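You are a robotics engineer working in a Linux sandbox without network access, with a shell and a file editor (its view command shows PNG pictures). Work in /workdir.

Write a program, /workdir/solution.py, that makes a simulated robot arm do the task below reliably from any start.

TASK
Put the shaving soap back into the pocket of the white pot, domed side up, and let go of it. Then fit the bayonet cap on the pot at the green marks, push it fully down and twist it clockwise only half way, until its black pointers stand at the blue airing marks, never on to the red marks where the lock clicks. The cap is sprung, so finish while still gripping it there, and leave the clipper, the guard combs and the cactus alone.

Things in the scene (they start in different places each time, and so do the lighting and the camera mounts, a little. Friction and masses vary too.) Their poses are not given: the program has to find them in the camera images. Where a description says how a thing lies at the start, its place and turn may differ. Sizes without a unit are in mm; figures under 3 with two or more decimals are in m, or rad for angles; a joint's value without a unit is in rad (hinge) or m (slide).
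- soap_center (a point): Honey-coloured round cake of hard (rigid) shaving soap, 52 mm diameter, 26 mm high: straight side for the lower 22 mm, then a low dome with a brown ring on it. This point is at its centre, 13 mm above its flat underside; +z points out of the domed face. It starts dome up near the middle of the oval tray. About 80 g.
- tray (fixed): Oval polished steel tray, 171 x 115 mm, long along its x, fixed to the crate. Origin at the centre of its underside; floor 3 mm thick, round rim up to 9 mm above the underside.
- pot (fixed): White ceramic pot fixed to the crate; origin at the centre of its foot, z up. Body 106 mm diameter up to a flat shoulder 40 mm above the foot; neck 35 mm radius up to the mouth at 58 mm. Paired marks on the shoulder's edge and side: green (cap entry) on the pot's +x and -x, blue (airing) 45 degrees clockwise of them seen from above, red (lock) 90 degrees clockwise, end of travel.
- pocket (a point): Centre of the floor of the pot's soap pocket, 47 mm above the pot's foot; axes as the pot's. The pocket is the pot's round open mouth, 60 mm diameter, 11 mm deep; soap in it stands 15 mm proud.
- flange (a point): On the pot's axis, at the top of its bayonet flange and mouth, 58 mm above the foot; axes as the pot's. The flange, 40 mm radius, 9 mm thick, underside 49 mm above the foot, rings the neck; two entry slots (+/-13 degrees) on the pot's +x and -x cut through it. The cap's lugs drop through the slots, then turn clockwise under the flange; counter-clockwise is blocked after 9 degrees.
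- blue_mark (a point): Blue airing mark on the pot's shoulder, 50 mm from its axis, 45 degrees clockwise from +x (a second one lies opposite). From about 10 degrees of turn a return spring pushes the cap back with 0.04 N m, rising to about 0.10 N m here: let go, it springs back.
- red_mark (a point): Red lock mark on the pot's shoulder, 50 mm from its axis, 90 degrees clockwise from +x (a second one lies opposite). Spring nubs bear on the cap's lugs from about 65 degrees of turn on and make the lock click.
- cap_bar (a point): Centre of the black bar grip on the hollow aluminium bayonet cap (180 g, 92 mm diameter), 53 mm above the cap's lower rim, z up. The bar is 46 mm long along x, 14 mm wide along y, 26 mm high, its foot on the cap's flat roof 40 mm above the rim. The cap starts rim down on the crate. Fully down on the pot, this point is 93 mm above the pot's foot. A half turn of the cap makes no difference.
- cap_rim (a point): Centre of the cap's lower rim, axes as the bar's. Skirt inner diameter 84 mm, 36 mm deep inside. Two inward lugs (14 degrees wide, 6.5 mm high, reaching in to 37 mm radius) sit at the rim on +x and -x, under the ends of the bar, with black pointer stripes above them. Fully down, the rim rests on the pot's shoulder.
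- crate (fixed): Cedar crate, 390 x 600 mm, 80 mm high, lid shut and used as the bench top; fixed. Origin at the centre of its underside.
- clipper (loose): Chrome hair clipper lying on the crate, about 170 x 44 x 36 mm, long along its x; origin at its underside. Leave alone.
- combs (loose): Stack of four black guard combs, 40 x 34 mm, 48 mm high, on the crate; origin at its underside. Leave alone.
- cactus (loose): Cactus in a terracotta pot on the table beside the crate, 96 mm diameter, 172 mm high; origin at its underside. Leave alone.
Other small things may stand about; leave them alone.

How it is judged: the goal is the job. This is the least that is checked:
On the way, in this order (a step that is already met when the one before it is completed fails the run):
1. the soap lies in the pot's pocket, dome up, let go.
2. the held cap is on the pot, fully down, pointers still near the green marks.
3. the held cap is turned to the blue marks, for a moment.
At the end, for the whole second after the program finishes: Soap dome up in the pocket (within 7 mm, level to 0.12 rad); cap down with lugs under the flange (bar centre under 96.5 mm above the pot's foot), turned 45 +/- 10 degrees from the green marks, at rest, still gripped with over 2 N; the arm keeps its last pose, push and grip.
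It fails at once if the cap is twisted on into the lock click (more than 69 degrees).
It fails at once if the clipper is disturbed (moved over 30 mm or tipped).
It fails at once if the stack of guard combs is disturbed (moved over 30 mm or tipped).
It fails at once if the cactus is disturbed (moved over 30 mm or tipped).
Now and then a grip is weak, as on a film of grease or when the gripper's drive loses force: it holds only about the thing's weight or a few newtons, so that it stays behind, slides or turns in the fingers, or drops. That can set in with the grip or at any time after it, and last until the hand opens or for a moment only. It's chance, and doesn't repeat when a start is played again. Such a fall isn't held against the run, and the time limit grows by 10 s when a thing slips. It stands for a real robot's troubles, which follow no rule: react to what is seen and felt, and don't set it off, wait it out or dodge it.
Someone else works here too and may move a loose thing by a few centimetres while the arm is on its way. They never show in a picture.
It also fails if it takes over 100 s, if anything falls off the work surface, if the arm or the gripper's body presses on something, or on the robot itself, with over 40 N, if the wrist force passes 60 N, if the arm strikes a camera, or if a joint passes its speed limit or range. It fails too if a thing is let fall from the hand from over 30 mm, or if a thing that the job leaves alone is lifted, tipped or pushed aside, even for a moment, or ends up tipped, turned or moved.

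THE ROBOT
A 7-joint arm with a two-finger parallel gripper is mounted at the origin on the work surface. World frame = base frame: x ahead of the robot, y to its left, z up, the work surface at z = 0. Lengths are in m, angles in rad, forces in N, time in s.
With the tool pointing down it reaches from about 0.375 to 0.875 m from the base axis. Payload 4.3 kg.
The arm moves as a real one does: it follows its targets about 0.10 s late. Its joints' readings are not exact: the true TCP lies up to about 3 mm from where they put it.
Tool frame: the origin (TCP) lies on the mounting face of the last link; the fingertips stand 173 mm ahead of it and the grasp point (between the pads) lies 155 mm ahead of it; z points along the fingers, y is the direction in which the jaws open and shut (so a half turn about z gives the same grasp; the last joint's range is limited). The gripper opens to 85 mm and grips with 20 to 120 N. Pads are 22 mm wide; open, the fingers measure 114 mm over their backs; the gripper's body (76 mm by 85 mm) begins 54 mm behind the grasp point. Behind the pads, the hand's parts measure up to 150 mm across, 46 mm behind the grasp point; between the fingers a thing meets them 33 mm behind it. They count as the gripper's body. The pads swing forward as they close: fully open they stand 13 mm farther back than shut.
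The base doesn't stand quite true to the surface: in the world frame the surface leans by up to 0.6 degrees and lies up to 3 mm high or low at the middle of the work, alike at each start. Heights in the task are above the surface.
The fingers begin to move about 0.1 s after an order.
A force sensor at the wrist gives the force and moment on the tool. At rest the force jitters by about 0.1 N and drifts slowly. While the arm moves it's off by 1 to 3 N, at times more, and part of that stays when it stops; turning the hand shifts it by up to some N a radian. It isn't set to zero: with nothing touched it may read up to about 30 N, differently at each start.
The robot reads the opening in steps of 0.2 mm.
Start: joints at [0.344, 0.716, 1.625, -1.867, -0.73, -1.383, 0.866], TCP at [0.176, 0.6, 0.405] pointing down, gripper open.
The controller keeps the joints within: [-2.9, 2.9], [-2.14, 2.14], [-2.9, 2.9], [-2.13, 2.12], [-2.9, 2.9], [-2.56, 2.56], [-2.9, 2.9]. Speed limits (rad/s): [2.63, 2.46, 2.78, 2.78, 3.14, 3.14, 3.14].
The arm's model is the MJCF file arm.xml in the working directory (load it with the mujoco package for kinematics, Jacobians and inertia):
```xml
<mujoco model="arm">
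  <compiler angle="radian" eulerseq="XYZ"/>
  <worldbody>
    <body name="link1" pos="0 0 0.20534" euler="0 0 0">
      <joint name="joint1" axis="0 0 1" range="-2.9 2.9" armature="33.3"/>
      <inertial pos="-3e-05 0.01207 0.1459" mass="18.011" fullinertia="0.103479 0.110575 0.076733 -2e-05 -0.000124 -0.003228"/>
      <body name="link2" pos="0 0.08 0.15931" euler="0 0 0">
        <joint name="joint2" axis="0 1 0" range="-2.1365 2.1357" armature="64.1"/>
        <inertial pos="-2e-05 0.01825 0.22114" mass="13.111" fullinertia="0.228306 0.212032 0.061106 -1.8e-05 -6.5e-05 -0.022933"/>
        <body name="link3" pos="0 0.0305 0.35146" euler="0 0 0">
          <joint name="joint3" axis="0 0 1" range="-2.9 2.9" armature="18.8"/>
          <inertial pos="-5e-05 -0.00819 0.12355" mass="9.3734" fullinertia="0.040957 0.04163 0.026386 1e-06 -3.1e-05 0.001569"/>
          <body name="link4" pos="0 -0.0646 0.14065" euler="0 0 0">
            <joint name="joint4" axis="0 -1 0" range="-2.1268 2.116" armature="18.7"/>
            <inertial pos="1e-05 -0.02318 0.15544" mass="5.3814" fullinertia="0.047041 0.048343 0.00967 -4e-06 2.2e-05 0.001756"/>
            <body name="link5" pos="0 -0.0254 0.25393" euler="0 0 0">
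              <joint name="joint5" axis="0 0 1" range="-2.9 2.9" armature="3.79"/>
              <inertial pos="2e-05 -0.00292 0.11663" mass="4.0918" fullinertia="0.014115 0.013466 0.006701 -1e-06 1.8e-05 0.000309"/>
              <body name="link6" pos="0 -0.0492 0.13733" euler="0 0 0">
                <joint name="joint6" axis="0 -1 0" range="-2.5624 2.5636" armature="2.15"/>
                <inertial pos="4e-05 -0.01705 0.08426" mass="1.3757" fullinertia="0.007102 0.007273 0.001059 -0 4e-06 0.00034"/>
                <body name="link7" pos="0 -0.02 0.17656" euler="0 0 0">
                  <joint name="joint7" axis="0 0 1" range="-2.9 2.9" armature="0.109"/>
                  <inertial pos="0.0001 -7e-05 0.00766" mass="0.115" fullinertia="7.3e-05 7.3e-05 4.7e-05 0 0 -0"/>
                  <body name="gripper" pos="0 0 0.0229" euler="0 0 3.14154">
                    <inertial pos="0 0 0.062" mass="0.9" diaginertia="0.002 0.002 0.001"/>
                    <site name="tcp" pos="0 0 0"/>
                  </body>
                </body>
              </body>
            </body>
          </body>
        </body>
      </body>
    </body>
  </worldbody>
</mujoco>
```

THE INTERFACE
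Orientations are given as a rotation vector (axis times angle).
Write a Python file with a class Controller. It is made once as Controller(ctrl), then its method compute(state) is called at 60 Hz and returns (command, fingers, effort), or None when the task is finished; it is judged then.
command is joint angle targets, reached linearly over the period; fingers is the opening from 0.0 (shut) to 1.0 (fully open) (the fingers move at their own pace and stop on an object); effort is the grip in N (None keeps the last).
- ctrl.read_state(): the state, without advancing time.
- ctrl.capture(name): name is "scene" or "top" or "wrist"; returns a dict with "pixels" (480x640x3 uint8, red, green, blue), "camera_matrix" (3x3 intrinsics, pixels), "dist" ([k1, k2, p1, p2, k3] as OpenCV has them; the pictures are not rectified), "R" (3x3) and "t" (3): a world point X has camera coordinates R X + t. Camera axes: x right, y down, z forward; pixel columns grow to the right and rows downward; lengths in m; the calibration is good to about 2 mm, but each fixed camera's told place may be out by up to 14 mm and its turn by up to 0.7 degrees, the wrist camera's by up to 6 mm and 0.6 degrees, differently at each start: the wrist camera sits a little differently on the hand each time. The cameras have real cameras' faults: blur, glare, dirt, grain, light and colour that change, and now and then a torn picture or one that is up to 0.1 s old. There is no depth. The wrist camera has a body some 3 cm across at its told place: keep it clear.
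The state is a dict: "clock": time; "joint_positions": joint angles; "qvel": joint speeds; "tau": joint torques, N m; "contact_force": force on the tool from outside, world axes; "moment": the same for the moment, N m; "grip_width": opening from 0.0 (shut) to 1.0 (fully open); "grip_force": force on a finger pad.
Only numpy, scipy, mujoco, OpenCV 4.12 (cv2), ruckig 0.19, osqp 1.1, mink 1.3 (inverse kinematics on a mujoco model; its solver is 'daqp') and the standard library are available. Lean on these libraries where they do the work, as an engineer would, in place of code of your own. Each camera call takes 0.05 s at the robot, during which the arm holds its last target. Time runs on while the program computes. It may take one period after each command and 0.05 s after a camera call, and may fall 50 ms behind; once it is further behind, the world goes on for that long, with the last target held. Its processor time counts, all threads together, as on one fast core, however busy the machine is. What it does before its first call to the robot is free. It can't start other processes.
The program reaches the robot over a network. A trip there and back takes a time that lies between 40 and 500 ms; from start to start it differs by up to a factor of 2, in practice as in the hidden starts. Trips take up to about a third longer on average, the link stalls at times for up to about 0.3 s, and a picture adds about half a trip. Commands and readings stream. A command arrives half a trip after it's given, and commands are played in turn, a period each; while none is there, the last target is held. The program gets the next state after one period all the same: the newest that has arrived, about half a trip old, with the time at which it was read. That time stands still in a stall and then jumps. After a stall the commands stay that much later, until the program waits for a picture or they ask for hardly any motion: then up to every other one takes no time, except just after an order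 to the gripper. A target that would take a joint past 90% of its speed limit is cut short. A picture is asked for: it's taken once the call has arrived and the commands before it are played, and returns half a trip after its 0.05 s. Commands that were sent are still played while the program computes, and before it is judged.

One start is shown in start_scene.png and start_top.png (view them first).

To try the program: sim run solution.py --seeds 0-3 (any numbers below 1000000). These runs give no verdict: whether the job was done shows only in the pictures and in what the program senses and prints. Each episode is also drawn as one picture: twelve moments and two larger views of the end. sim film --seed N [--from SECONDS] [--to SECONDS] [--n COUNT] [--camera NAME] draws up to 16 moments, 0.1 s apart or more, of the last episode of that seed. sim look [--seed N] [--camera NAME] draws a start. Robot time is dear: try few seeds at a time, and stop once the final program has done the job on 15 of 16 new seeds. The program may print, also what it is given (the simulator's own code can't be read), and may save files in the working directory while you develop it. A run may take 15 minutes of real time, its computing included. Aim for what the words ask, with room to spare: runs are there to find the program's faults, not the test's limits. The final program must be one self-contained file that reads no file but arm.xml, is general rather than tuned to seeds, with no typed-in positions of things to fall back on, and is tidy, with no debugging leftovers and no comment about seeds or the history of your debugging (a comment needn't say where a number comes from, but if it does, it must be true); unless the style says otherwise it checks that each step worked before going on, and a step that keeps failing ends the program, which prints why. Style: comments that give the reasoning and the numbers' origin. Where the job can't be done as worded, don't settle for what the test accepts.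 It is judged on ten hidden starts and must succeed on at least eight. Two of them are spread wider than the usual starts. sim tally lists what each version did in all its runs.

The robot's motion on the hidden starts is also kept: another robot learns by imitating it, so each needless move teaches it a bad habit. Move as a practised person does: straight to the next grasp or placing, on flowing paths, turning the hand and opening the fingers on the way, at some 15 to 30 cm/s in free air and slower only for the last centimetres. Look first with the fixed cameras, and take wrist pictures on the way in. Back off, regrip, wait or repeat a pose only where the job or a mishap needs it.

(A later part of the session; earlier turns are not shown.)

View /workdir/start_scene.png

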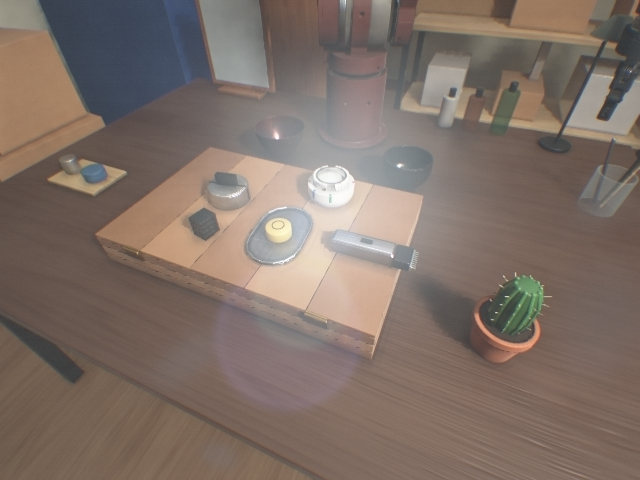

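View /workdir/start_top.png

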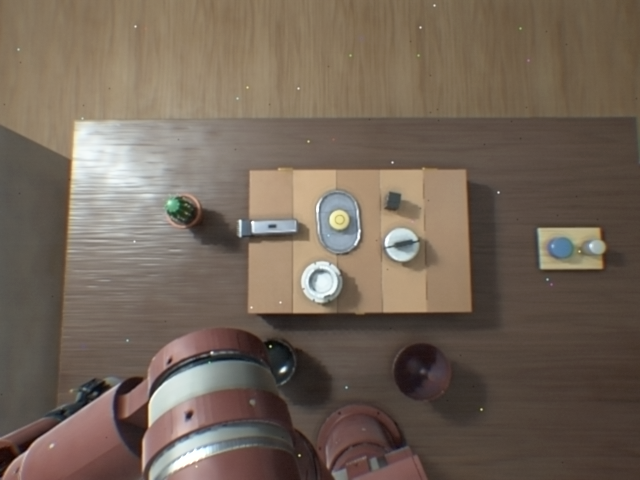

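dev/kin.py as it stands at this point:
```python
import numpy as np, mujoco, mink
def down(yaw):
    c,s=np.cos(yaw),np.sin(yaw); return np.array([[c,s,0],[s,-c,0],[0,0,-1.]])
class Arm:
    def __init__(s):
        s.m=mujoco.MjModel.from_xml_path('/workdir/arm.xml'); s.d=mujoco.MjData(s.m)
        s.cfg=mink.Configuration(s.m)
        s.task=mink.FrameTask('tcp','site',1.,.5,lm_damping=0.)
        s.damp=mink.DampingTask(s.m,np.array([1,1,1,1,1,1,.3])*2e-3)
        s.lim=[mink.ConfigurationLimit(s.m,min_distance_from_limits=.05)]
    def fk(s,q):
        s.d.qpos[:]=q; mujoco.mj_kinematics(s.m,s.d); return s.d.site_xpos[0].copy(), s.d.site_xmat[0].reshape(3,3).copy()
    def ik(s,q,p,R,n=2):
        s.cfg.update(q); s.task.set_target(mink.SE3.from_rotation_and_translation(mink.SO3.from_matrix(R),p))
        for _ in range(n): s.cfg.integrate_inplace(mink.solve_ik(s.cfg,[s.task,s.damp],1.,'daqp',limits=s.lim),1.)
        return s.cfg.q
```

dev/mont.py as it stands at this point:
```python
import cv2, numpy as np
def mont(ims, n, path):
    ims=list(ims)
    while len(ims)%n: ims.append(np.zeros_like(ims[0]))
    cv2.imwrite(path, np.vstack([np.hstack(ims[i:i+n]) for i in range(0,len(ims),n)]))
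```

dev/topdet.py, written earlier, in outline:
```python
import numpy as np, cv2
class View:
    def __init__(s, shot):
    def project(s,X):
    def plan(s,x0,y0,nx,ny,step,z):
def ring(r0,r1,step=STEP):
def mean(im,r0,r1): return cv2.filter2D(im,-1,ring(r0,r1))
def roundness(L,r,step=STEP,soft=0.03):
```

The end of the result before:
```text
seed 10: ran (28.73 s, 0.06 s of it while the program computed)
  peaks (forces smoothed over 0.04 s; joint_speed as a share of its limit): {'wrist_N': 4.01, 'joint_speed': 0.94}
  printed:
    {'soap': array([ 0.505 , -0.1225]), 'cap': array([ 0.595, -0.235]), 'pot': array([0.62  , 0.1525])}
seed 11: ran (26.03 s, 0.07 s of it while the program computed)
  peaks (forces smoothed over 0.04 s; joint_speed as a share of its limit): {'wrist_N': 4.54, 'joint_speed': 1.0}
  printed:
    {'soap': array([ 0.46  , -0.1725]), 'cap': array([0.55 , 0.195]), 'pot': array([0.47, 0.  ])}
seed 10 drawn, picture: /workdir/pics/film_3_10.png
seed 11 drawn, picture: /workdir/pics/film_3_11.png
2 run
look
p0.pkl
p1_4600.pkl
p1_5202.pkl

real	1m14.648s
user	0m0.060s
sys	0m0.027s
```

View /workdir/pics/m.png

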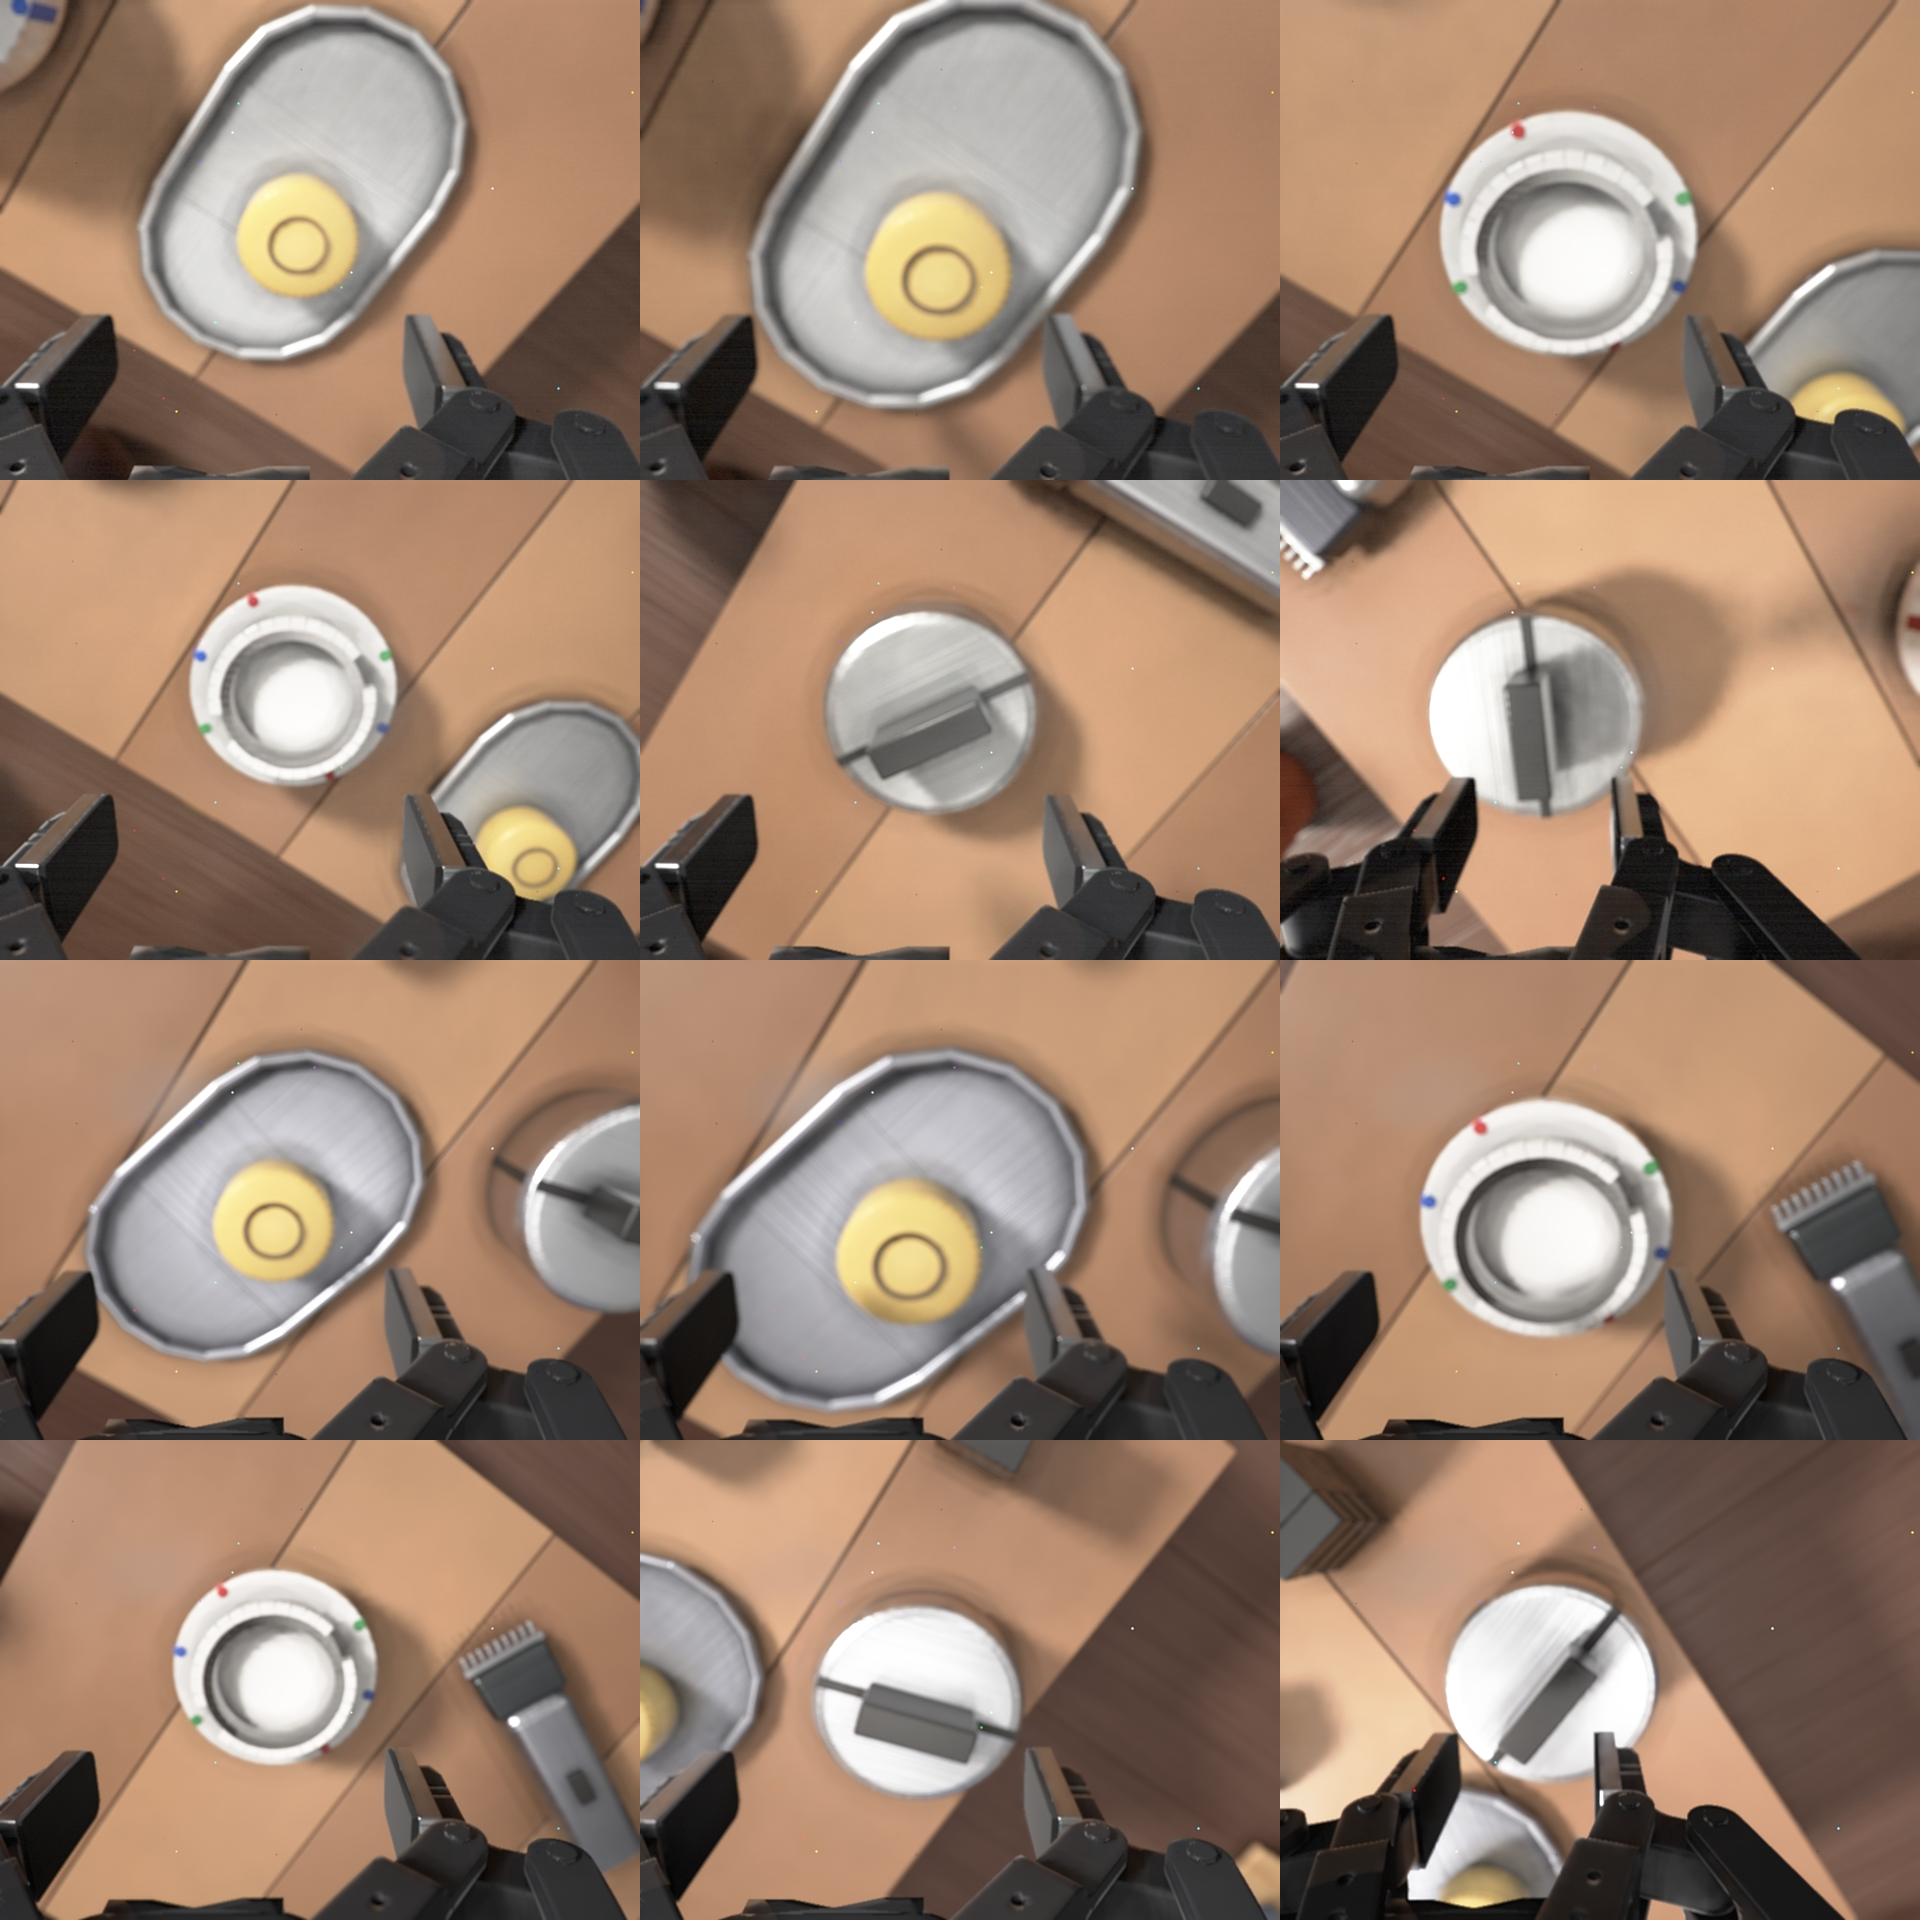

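```bash
cd /workdir; python - <<'E'
import sys,pickle,glob; sys.path.insert(0,'dev')
from kin import *; from mont import *
np.set_printoptions(precision=4,suppress=True,linewidth=170)
a=Arm(); ims=[]
for f in sorted(glob.glob('data/p1_*')):
    D=pickle.load(open(f,'rb')); L=D['log']
    q=np.array([l[2] for l in L]); v=np.abs(np.diff(q,axis=0))*60; print(f,v.max(0),v.argmax(0))
    qv=np.array([l[0]['qvel'] for l in L]); print(np.abs(qv).max(0),np.abs(qv).argmax(0))
    print(q[v.argmax(0)[2]-3:v.argmax(0)[2]+3])
    for s in D['shots'][2:]:
        p,R=a.fk(s['state']['joint_positions']); c=-s['R'].T@s['t']
        print(s['tag'],round(s['state']['clock'],2),(p-s['pose'][:3])*1e3,R.T@(c-p)*1e3,(R.T@s['R'].T)[:,2],s['state']['contact_force'],s['state']['grip_width'])
    for s in D['shots']:
        if s['tag'] in('pot0',): ims+=[cv2.resize(s['pixels'][100:380,130:430,::-1],None,fx=3,fy=3,interpolation=cv2.INTER_CUBIC)]
        if s['tag'] in('cap0',): ims+=[cv2.resize(np.hstack([s['pixels'][290:430,0:150,::-1],s['pixels'][290:430,370:520,::-1]]),None,fx=3,fy=3,interpolation=cv2.INTER_CUBIC)]
cv2.imwrite('pics/m.png',np.hstack([np.vstack(ims[:2]),np.vstack(ims[2:])]))
E
```

View /workdir/pics/m.png

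```text
data/p1_4600.pkl [0.9752 2.7355 2.8783 0.3581 1.9834 2.5471 2.3946] [96 80 80 78 80 80 80]
[1.086  1.6095 2.7688 0.3466 1.5451 1.6135 1.582 ] [114 107 109  96 105 104 102]
[[ 0.1275  0.6221  1.7363 -2.0591 -0.6458 -1.2698  0.9022]
 [ 0.1198  0.619   1.7406 -2.065  -0.6428 -1.2661  0.9028]
 [ 0.112   0.6158  1.745  -2.0709 -0.6398 -1.2624  0.9034]
 [ 0.1052  0.6091  1.7455 -2.0765 -0.6344 -1.2553  0.9007]
 [ 0.1139  0.5635  1.6975 -2.0764 -0.6013 -1.2128  0.8608]
 [ 0.1236  0.5262  1.6546 -2.0765 -0.5723 -1.1787  0.8256]]
soap0 6.74 [-0.0867  0.1904  0.087 ] [72.62   17.8363 29.9409] [-0.2829 -0.0006  0.9592] [-8.7501  5.4236 -5.8186] 0.9994379391100702
soap1 7.85 [-0.6148 -0.3223  0.226 ] [73.35  17.088 31.519] [-0.2841 -0.0025  0.9588] [-8.4871  5.3163 -6.4912] 0.9994379391100702
pot0 10.05 [-0.1121 -0.2818 -0.0148] [72.758  17.4211 30.2047] [-0.2836 -0.0007  0.9589] [-8.7332  5.4046 -6.2353] 0.9994379391100702
pot1 12.68 [-0.279  -0.0056 -0.2265] [72.7296 17.7335 29.9394] [-0.2826 -0.0007  0.9592] [-8.5281  6.3546 -6.0382] 0.9994379391100702
pot2 17.23 [0.0528 0.0387 0.0378] [72.4674 18.0023 29.7717] [-0.2831 -0.0003  0.9591] [-7.7327  5.3303 -6.0103] 0.9994379391100702
pot3 19.85 [-0.1398  0.0824 -0.1034] [72.5745 17.8467 30.0725] [-0.2828 -0.0007  0.9592] [-8.5119  5.1888 -6.0505] 0.9994379391100702
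cap0 21.96 [-0.1263 -0.0423 -0.2572] [72.6384 17.8388 29.9341] [-0.2828 -0.0006  0.9592] [-8.6971  5.3376 -6.1544] 0.9994379391100702
cap1 24.62 [-0.0231  0.1134 -0.0405] [72.8261 17.9678 29.837 ] [-0.2826 -0.0004  0.9592] [-8.8258  6.1258 -5.9366] 0.4997189695550351
data/p1_5202.pkl [0.8674 2.3121 2.5878 0.352  1.7415 2.1764 2.1361] [94 80 81 79 81 80 81]
[0.9765 1.5573 2.6176 0.3414 1.4383 1.5572 1.5442] [118 111 113 486 110 110 992]
[[ 0.1079  0.6197  1.7362 -2.0639 -0.6444 -1.2649  0.8943]
 [ 0.0998  0.6166  1.7404 -2.0698 -0.6415 -1.2612  0.8945]
 [ 0.0916  0.6135  1.7446 -2.0756 -0.6386 -1.2574  0.8947]
 [ 0.0968  0.5749  1.7055 -2.0765 -0.6109 -1.2211  0.8615]
 [ 0.1056  0.537   1.6624 -2.0765 -0.5818 -1.1861  0.8259]
 [ 0.1155  0.5046  1.6222 -2.0765 -0.5555 -1.1567  0.7933]]
soap0 6.77 [ 0.0675 -0.0735 -0.1059] [72.6175 17.8247 29.9311] [-0.2829 -0.0006  0.9592] [ 3.7066 18.4526 10.4988] 0.9994379391100702
soap1 7.99 [-0.5131 -0.3328  0.5531] [72.3262 17.5963 31.6883] [-0.2855 -0.0025  0.9584] [ 3.6244 18.251  10.4696] 0.9994379391100702
pot0 11.1 [-0.0371 -0.2689  0.1718] [72.0089 18.2065 30.1909] [-0.2838 -0.0005  0.9589] [ 3.4821 18.3738 10.6898] 0.9994379391100702
pot1 13.82 [-0.0159  0.2679 -0.1357] [72.7178 17.8154 29.8738] [-0.2825 -0.0005  0.9593] [ 4.6328 18.3856 10.5426] 0.9994379391100702
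pot2 18.48 [-0.1774 -0.0415 -0.1353] [72.4479 18.258  29.5415] [-0.2831  0.0003  0.9591] [ 3.5391 17.0582 10.4642] 0.9994379391100702
pot3 21.23 [-0.0515  0.024   0.0041] [72.5845 17.8181 30.1308] [-0.2829 -0.0003  0.9591] [ 3.524  18.1306 10.3882] 0.9994379391100702
cap0 24.56 [0.1712 0.4621 0.3241] [72.67   17.6723 30.0207] [-0.283  -0.0007  0.9591] [ 3.5948 18.458  10.5639] 0.9994379391100702
cap1 27.29 [-0.081  -0.2106  0.0289] [72.7907 18.7351 29.9325] [-0.2829 -0.0009  0.9592] [ 4.3602 18.5665 10.552 ] 0.4997189695550351
```

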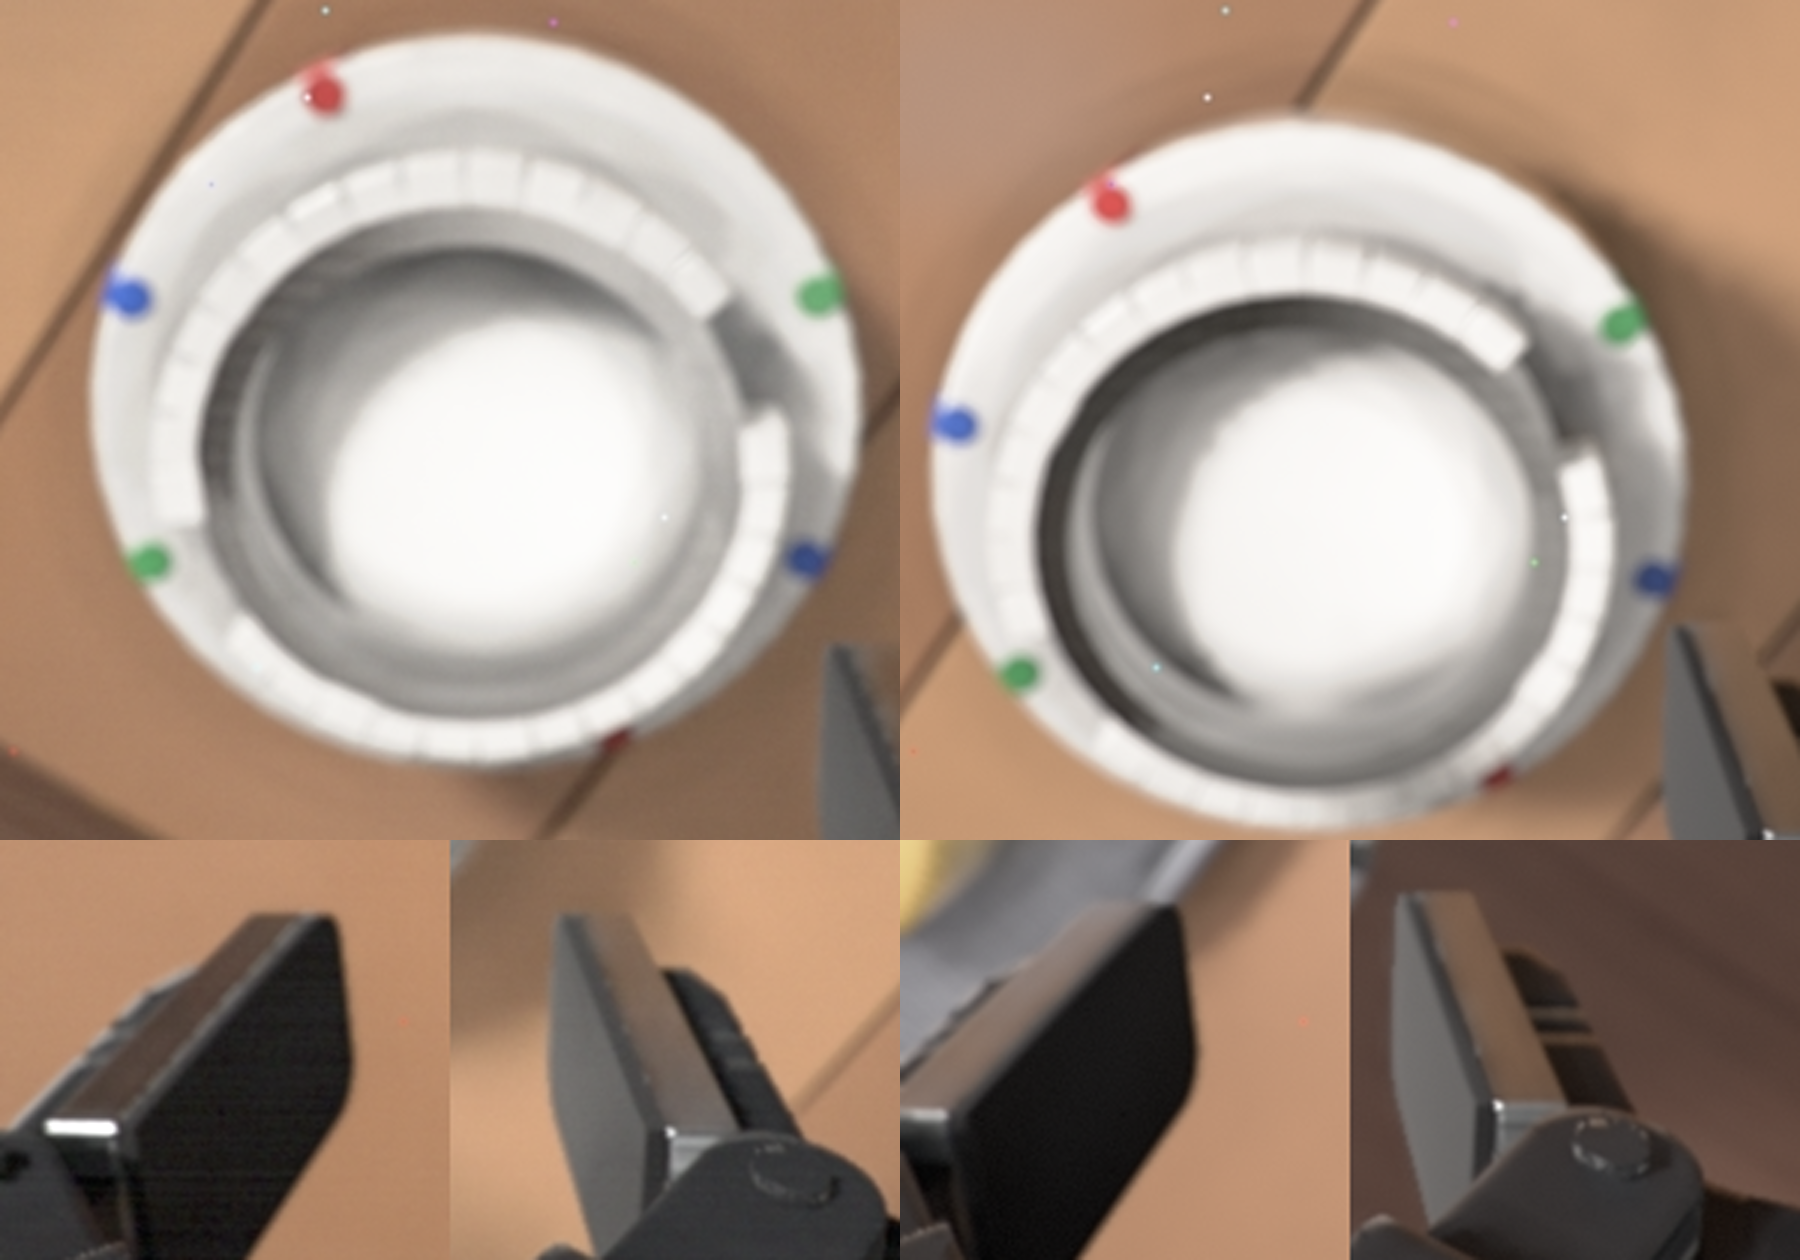

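```bash
cd /workdir; cat > dev/ba.py <<'E'
import sys,pickle,glob; sys.path.insert(0,'dev')
from kin import *; from mont import *; from topdet import View
from scipy.optimize import least_squares
from scipy.spatial.transform import Rotation as Ro
np.set_printoptions(precision=2,suppress=True,linewidth=170)
MP=np.array([.0726,.0178,.0299]); MR=Ro.from_matrix(np.array([[0.0004,-0.9592,-0.2829],[1,0.0006,-0.0006],[0.0008,-0.2829,0.9592]])).as_matrix()
def hand(s):
    R=s['R'].T@MR.T; return -s['R'].T@s['t']-R@MP,R
def view(s,dp,dr):
    p,R=hand(s); v=View(s); v.c=p+R@(MP+dp); v.R=(R@Ro.from_rotvec(dr).as_matrix()@MR).T; return v
def dots(img):
    L=np.log(cv2.GaussianBlur(img.astype(np.float32),(0,0),1)+10); out=[]
    for k,c in enumerate((1,2,0)):
        o=[i for i in range(3) if i!=c]
        m=L[...,c]-np.maximum(L[...,o[0]],L[...,o[1]])
        n,lab,st,ce=cv2.connectedComponentsWithStats((m>(.15,.25,.62)[k]).astype(np.uint8))
        for i in range(1,n):
            if 40<st[i,4]<400 and ce[i][1]<330:
                d=cv2.distanceTransform((lab==i).astype(np.uint8),cv2.DIST_L2,5)**3; y,x=np.nonzero(d); w=d[y,x]
                out.append((k,np.array([x@w,y@w])/w.sum()))
    return out
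if __name__=='__main__':
  ims=[]
  for f in sorted(glob.glob('data/p1_*')):
    D=pickle.load(open(f,'rb')); S=[s for s in D['shots'] if s['tag'].startswith('pot')]
    Ds=[dots(s['pixels']) for s in S]; print([len(d) for d in Ds])
    def res(x):
        r=[]
        for s,ds in zip(S,Ds):
            v=view(s,np.r_[x[4:6],0]*1e-3,x[6:9]*np.pi/180)
            for k,uv in ds:
                a=x[3]-k*np.pi/4+np.array([0,np.pi]); e=v.project(np.c_[x[0]*1e-3+.05*np.cos(a),x[1]*1e-3+.05*np.sin(a),[x[2]*1e-3]*2])-uv
                r+=list(e[np.linalg.norm(e,axis=1).argmin()])
        return np.r_[r,x[6:9]/1.]
    b=min((least_squares(res,np.r_[D['w']['pot']*1e3,120,a,0,0,0,0,0],loss='soft_l1') for a in np.arange(0,3,.5)),key=lambda r:r.cost)
    print(b.x,b.fun); x=b.x
    s=[s for s in D['shots'] if s['tag']=='cap0'][0]; v=view(s,np.r_[x[4:6],0]*1e-3,x[6:9]*np.pi/180); p,R=hand(s)
    im=cv2.resize(s['pixels'][...,::-1],None,fx=3,fy=3,interpolation=cv2.INTER_CUBIC)
    for y in(-.0425,.0425):
        P=np.array([[.011,y,.1225],[.011,y,.16],[-.011,y,.16],[-.011,y,.1225]]); uv=(v.project(p+P@R.T)+.5)*3-.5
        cv2.polylines(im,[(uv*16).astype(np.int32)],True,(0,255,0),1,cv2.LINE_AA,4)
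    ims.append(im[850:])
  mont(ims,1,'pics/m.png')
E
python dev/ba.py
python - <<'E'
import sys,pickle,glob; sys.path.insert(0,'dev')
from kin import *
np.set_printoptions(precision=2,suppress=True,linewidth=170)
a=Arm()
D=pickle.load(open('data/p1_4600.pkl','rb')); L=D['log']
for l in L:
    if 6.7<l[0]['clock']<8.3: print(round(l[0]['clock'],3),l[1][:3]*1e3,a.fk(l[0]['joint_positions'])[0]*1e3,l[0]['contact_force'])
E
```

View /workdir/pics/m.png

```text
[5, 2, 2, 3]
[480.67   0.87 122.31   2.57   2.51  -3.     0.05   0.34  -0.  ] [ 0.14  0.26 -0.11  0.12  0.41  0.17  0.25 -0.05 -0.54 -0.48 -0.09  0.1   0.18  0.    0.23  0.05 -0.35  0.01 -0.37  0.04 -0.14 -0.17  0.33 -0.16  0.05  0.34 -0.  ]
[5, 3, 3, 4]
[618.76 147.79 121.    12.14   1.64   1.25  -0.52   0.24  -0.01] [ 0.01  0.42 -0.3   0.21  0.54  0.04  0.01  0.18 -0.42 -0.44 -0.39  0.17  0.27  0.06  0.03 -0.38  0.13 -0.47 -0.43  1.29  0.45 -0.52 -0.23  0.16  0.02 -0.04  0.55 -0.12
 -0.16 -0.24 -0.52  0.24 -0.01]
6.75 [ 460.   -172.5   332.97] [ 459.91 -172.31  333.09] [-8.87  5.5  -5.69]
6.767 [ 460.  -172.5  332.8] [ 459.91 -172.31  333.08] [-8.72  5.42 -5.9 ]
6.783 [ 460.   -172.5   332.37] [ 459.9  -172.34  333.07] [-8.76  5.55 -5.98]
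6.8 [ 460.   -172.5   331.61] [ 459.89 -172.37  333.06] [-8.61  5.34 -6.05]
6.817 [ 460.   -172.5   330.47] [ 459.87 -172.4   333.04] [-8.81  5.72 -6.09]
6.833 [ 460.   -172.5   328.96] [ 459.86 -172.44  333.01] [-8.82  5.57 -5.83]
6.85 [ 460.   -172.5   327.09] [ 459.84 -172.47  332.99] [-8.56  5.56 -5.98]
6.867 [ 460.   -172.5   324.89] [ 459.82 -172.51  332.96] [-8.78  5.51 -5.86]
6.875 [ 460.   -172.5   322.41] [ 459.82 -172.53  332.95] [-8.71  5.67 -5.97]
6.892 [ 460.   -172.5   319.73] [ 459.8  -172.56  332.92] [-8.63  5.51 -5.82]
6.908 [ 460.   -172.5   316.92] [ 459.79 -172.59  332.9 ] [-8.19  5.4  -5.99]
6.925 [ 460.   -172.5   314.08] [ 459.78 -172.61  332.88] [-8.49  5.29 -5.78]
6.95 [ 460.   -172.5   311.27] [ 459.77 -172.64  332.86] [-8.63  5.63 -6.09]
6.967 [ 460.   -172.5   308.59] [ 459.76 -172.66  332.84] [-8.35  5.32 -6.06]
6.992 [ 460.   -172.5   306.11] [ 459.79 -172.68  332.85] [-8.41  5.41 -6.02]
7.008 [ 460.   -172.5   303.91] [ 459.83 -172.7   332.86] [-8.68  5.41 -6.16]
7.008 [ 460.   -172.5   302.04] [ 459.83 -172.7   332.86] [-8.68  5.41 -6.16]
7.025 [ 460.   -172.5   300.53] [ 459.88 -172.71  332.88] [-8.65  5.48 -6.06]
7.042 [ 460.   -172.5   299.39] [ 459.92 -172.73  332.9 ] [-8.4   5.62 -5.92]
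7.067 [ 460.   -172.5   298.63] [ 459.97 -172.73  332.84] [-8.59  5.4  -5.91]
7.083 [ 460.  -172.5  298.2] [ 459.98 -172.69  332.71] [-8.74  5.56 -5.56]
7.1 [ 460.   -172.5   298.03] [ 460.   -172.62  332.47] [-8.94  5.02 -5.41]
7.117 [ 460.  -172.5  298. ] [ 460.06 -172.53  332.1 ] [-8.85  5.52 -5.52]
7.133 [ 460.  -172.5  298. ] [ 460.24 -172.44  331.54] [-9.68  5.7  -5.16]
7.15 [ 460.  -172.5  298. ] [ 460.6  -172.41  330.77] [-9.48  5.98 -4.84]
7.167 [ 460.  -172.5  298. ] [ 461.16 -172.45  329.74] [-9.57  5.75 -5.  ]
7.183 [ 460.  -172.5  298. ] [ 461.84 -172.54  328.4 ] [-9.88  5.42 -4.65]
7.2 [ 460.  -172.5  298. ] [ 462.59 -172.66  326.71] [-8.58  5.27 -4.65]
7.217 [ 460.  -172.5  298. ] [ 463.32 -172.81  324.67] [-8.22  5.16 -4.99]
7.233 [ 460.  -172.5  298. ] [ 463.95 -172.93  322.29] [-7.98  5.35 -5.2 ]
7.25 [ 460.  -172.5  298. ] [ 464.44 -173.01  319.64] [-7.33  5.57 -4.99]
7.267 [ 460.  -172.5  298. ] [ 464.74 -173.04  316.78] [-7.02  5.79 -6.  ]
7.283 [ 460.  -172.5  298. ] [ 464.83 -173.    313.79] [-7.36  5.28 -5.33]
7.3 [ 460.  -172.5  298. ] [ 464.71 -172.9   310.74] [-7.96  4.44 -6.23]
7.317 [ 460.  -172.5  298. ] [ 464.38 -172.75  307.71] [-8.44  4.5  -6.55]
7.325 [ 460.  -172.5  298. ] [ 464.15 -172.66  306.24] [-8.34  4.79 -7.46]
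7.342 [ 460.  -172.5  298. ] [ 463.58 -172.47  303.42] [-8.19  5.57 -7.85]
7.367 [ 460.  -172.5  298. ] [ 462.52 -172.15  299.65] [-8.3   5.8  -8.41]
7.383 [ 460.  -172.5  298. ] [ 461.75 -171.96  297.55] [-8.75  5.67 -8.18]
7.4 [ 460.  -172.5  298. ] [ 460.98 -171.81  295.83] [-9.11  5.91 -7.88]
7.417 [ 460.  -172.5  298. ] [ 460.28 -171.71  294.51] [-9.26  5.36 -7.68]
7.425 [ 460.  -172.5  298. ] [ 459.96 -171.68  293.99] [-9.5   5.38 -7.67]
7.442 [ 460.  -172.5  298. ] [ 459.42 -171.65  293.24] [-9.67  5.4  -7.32]
7.467 [ 460.  -172.5  298. ] [ 458.95 -171.66  292.74] [-9.51  5.01 -7.02]
7.867 [ 460.   -172.5   298.03] [ 459.35 -172.88  298.26] [-8.45  5.12 -6.35]
7.883 [ 460.   -172.5   298.26] [ 459.33 -172.93  298.28] [-8.45  5.3  -6.19]
7.892 [ 460.   -172.5   298.81] [ 459.31 -172.95  298.29] [-8.51  5.29 -6.55]
7.908 [ 460.   -172.5   299.79] [ 459.3  -172.98  298.3 ] [-8.59  4.97 -6.22]
7.925 [ 460.   -172.5   301.25] [ 459.29 -173.01  298.31] [-8.58  5.28 -5.92]
7.942 [ 460.   -172.5   303.19] [ 459.28 -173.02  298.32] [-8.5   5.34 -6.33]
7.967 [ 460.  -172.5  305.6] [ 459.27 -173.03  298.32] [-8.63  5.29 -6.18]
7.983 [ 460.   -172.5   308.43] [ 459.27 -173.03  298.32] [-8.58  5.31 -6.38]
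8.0 [ 460.   -172.5   311.61] [ 459.27 -173.03  298.32] [-8.67  5.25 -5.95]
8.017 [ 460.   -172.5   315.06] [ 459.27 -173.03  298.32] [-8.51  5.35 -6.12]
8.033 [ 460.   -172.5   318.67] [ 459.27 -173.03  298.32] [-8.72  5.39 -6.34]
8.05 [ 460.   -172.5   322.33] [ 459.28 -173.02  298.32] [-8.63  5.12 -6.29]
8.067 [ 460.   -172.5   325.94] [ 459.29 -172.98  298.32] [-8.58  5.15 -6.09]
8.083 [ 460.   -172.5   329.39] [ 459.31 -172.94  298.32] [-8.54  5.34 -6.24]
8.1 [ 460.   -172.5   332.57] [ 459.34 -172.9   298.32] [-8.48  5.35 -6.07]
8.117 [ 460.  -172.5  335.4] [ 459.39 -172.86  298.32] [-8.6   5.17 -6.01]
8.133 [ 460.   -172.5   337.81] [ 459.45 -172.82  298.32] [-8.24  5.09 -6.43]
8.15 [ 460.   -172.5   339.75] [ 459.5  -172.76  298.32] [-8.31  5.07 -6.23]
8.158 [ 460.   -172.5   341.21] [ 459.52 -172.73  298.32] [-8.02  5.18 -6.1 ]
8.175 [ 460.   -172.5   342.19] [ 459.55 -172.66  298.33] [-8.09  5.17 -6.28]
8.2 [ 460.   -172.5   342.74] [ 459.58 -172.56  298.42] [-8.21  5.42 -6.56]
8.217 [ 460.   -172.5   342.97] [ 459.61 -172.52  298.6 ] [-8.5   5.44 -6.51]
8.233 [ 460.  -172.5  343. ] [ 459.62 -172.53  298.96] [-8.46  5.13 -6.99]
8.25 [ 460.   -172.49  343.  ] [ 459.6  -172.53  299.57] [-8.32  5.06 -7.36]
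8.267 [ 460.   -172.45  343.  ] [ 459.49 -172.53  300.51] [-8.02  4.93 -7.57]
8.283 [ 460.01 -172.34  343.  ] [ 459.3  -172.49  301.83] [-7.6   4.28 -7.4 ]
```

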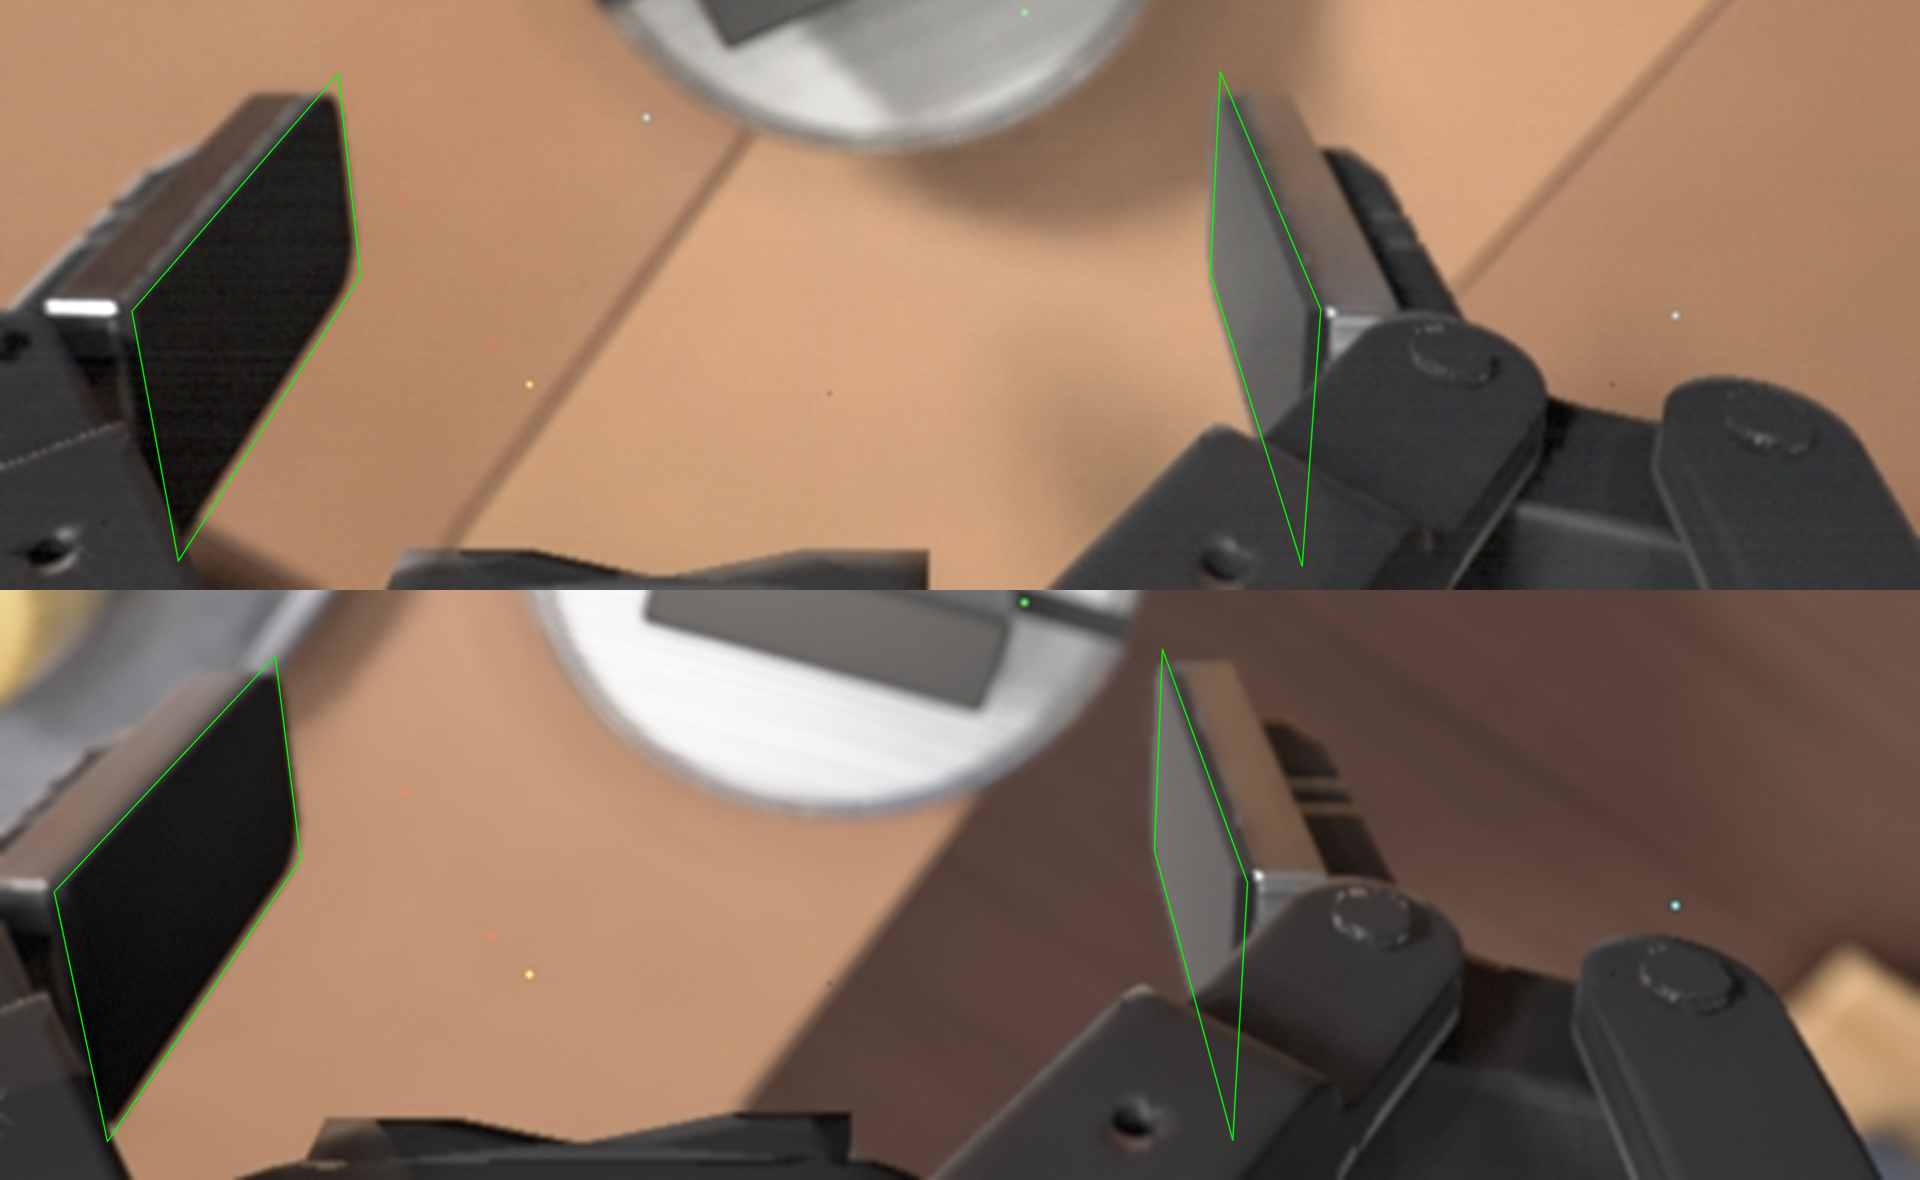

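```bash
cd /workdir; python - <<'E'
import sys,pickle,glob; sys.path.insert(0,'dev')
from kin import *
from scipy.signal import savgol_filter as sg
np.set_printoptions(precision=4,suppress=True,linewidth=170)
a=Arm()
for f in sorted(glob.glob('data/p1_*')):
  L=pickle.load(open(f,'rb'))['log']
  t=np.array([l[0]['clock'] for l in L]); q=np.array([l[0]['joint_positions'] for l in L]); c=np.array([l[2] for l in L]); tau=np.array([l[0]['tau'] for l in L]); qv=np.array([l[0]['qvel'] for l in L])
  cuts=[0]+list(np.nonzero(np.diff(t)>.2)[0]+1)+[len(t)]
  for i0,i1 in zip(cuts,cuts[1:]):
    if i1-i0<100: continue
    tt,iu=np.unique(t[i0:i1],return_index=True); T=np.arange(tt[0],tt[-1],1/60)
    Q=np.array([np.interp(T,tt,q[i0:i1][iu][:,j]) for j in range(7)]).T
    V=np.array([np.interp(T,tt,qv[i0:i1][iu][:,j]) for j in range(7)]).T
    A=sg(V,9,2,deriv=1,delta=1/60,axis=0)
    tc=t[i0]+np.arange(i1-i0)/60
    MA=[]
    for k in range(len(T)):
        a.d.qpos[:]=Q[k]; mujoco.mj_forward(a.m,a.d); r=np.zeros(7); mujoco.mj_mulM(a.m,a.d,r,A[k]); MA.append(r)
    MA=np.array(MA)
    best=None
    for d in np.arange(.1,.8,.005):
        C=np.array([np.interp(T-d,tc,c[i0:i1,j]) for j in range(7)]).T; out=[];tot=0
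        for j in range(7):
            X=np.c_[MA[:,j],np.tanh(V[:,j]/.01)]; w=np.linalg.lstsq(X,C[:,j]-Q[:,j],rcond=None)[0]; r=(X@w-C[:,j]+Q[:,j]).std(); tot+=r**2
            out.append([1/w[0],w[1]*1e3,r*1e3,(C[:,j]-Q[:,j]).std()*1e3])
        if best is None or tot<best[0]: best=(tot,d,np.array(out).T)
    print(i0,i1,best[1]); print(best[2].round(1))
  a.d.qpos[:]=q[-1]; mujoco.mj_forward(a.m,a.d); M=np.zeros((7,7))
  for j in range(7): mujoco.mj_mulM(a.m,a.d,M[j],np.eye(7)[j])
  print(np.diag(M))
E
```

```text
1 338 0.3400000000000002
[[ 30377.4  27284.8   9760.7   5060.8  25351.9 -10127.5    -86.9]
 [     1.9      3.4      3.8      4.9     -0.5      1.1      1.1]
 [     3.7      8.1      7.7      4.4      2.       2.9      3.4]
 [     4.9      9.6      9.7      5.2      2.       3.3      4.2]]
382 491 0.3300000000000002
[[35188.  38884.7 10187.1 11207.2 27080.  -9083.6   -43.2]
 [    0.2     4.1     1.6     2.9     1.1     4.6     0.4]
 [    2.3     2.9     1.      1.2     0.7     1.3     1.7]
 [    2.5     4.5     1.6     2.7     0.5     3.8     3.3]]
491 626 0.3350000000000002
[[4961.7 9457.4 3744.1 2203.3  563.8  225.9  -35.6]
 [   6.4    5.5    5.2    8.9    5.8    6.    -3.7]
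 [   1.3    1.3    1.     2.9    1.3    2.7    4. ]
 [   2.5    2.2    2.4    3.5    2.5    2.9    6.6]]
626 876 0.41000000000000025
[[2096.  3752.2 1833.6 1305.6  433.1  199.8  -74.5]
 [   6.     5.1    4.7    8.3    5.7    9.2   -1. ]
 [   1.3    1.3    0.9    2.5    1.2    2.8    1.2]
 [   2.5    2.     2.     3.2    2.4    3.     1.8]]
876 1011 0.3350000000000002
[[10870.6 15250.3  4134.9  3177.2 17533.1   931.7   -75.9]
 [    6.3    -0.1     5.2     7.8     0.      6.5     0.4]
 [    1.1     0.1     0.9     1.6     0.      1.1     0.9]
 [    2.7     0.3     2.3     3.4     0.      2.9     2.6]]
1011 1114 0.3200000000000002
[[18026.7 22306.2  7842.  45472.9 -4038.5   832.3   -37.9]
 [   -1.      1.2     1.4     0.4     0.1     3.4    -0.5]
 [    0.3     0.6     0.6     0.8     0.3     1.3     0.9]
 [    0.9     1.5     1.4     0.8     0.3     2.7     2.3]]
1114 1250 0.3500000000000002
[[ 7830.9 11592.9  3816.7  4126.8   637.4 -5778.3   -72.6]
 [    5.3     5.7     5.2     1.5     6.6     0.      0.5]
 [    1.1     1.4     1.1     0.3     1.4     0.      0.2]
 [    2.5     2.4     2.5     0.5     3.      0.      2.8]]
[37.8835 70.8514 20.2685 20.0779  3.8649  2.2345  0.11  ]
1 326 0.41500000000000026
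[[  35805.2   29949.7   12283.4    4361.6 -125498.6   -5836.9     -84.9]
 [      0.7       2.3       3.1       4.       -0.9       0.5      -0.2]
 [      4.3       7.6       6.8       4.        1.8       2.7       3.1]
 [      4.8       8.7       8.2       4.7       1.8       2.9       3.9]]
370 527 0.41500000000000026
[[ 10816.2  39100.2   6391.3  11340.2  20310.  -16464.5    -63.3]
 [     0.1      0.8      1.8      3.2      1.       1.2      0.6]
 [     1.4      1.9      1.       1.1      0.8      1.1      0.8]
 [     1.8      2.3      2.       2.       0.8      1.2      1.3]]
527 662 0.41500000000000026
[[14672.6 11669.7  5098.9  5272.9   604.5   609.5   -59.8]
 [   -0.     -0.1     5.3     0.3     6.9     0.1     1.9]
 [    0.2     0.2     1.      0.1     1.6     0.1     2.3]
 [    0.2     0.2     2.2     0.2     3.      0.1     3.9]]
662 912 0.41500000000000026
[[2200.  3986.1 1752.5 1166.9  387.2  223.4  -78.8]
 [   5.8    5.5    4.5    9.6    6.1    3.4    2.4]
 [   1.3    1.4    0.9    2.7    1.3    2.3    1.1]
 [   2.3    1.7    1.8    3.6    2.5    2.2    1.8]]
912 1047 0.41000000000000025
[[ 7975.8 22407.5  3843.1  6928.2   835.3  1796.1   -37.8]
 [    7.3    -0.1     5.6     8.1     6.7     6.5    -2.6]
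 [    1.7     0.1     1.1     1.3     1.6     0.9     4.1]
 [    2.8     0.2     2.4     3.5     2.8     2.9     6.4]]
1047 1217 0.40500000000000025
[[14780.9  8194.5  9155.   2368.8 -2130.6   425.    -42.2]
 [    0.3     3.7    -1.      4.1    -0.2     1.8     0.2]
 [    1.4     1.5     0.3     2.3     0.2     1.1     1.3]
 [    1.7     2.9     0.7     4.7     0.3     2.      1.8]]
1217 1353 0.3750000000000002
[[ 2971.  17444.  13691.9  5549.   2596.7  4662.5   -58.7]
 [    7.3     0.3     0.5     0.3     0.6     0.2    26.6]
 [    1.4     0.2     0.3     0.1     0.3     0.1    12.2]
 [    2.9     0.2     0.3     0.2     0.4     0.1    18.3]]
[38.6936 71.4402 20.2636 20.0588  3.8704  2.2345  0.11  ]
```

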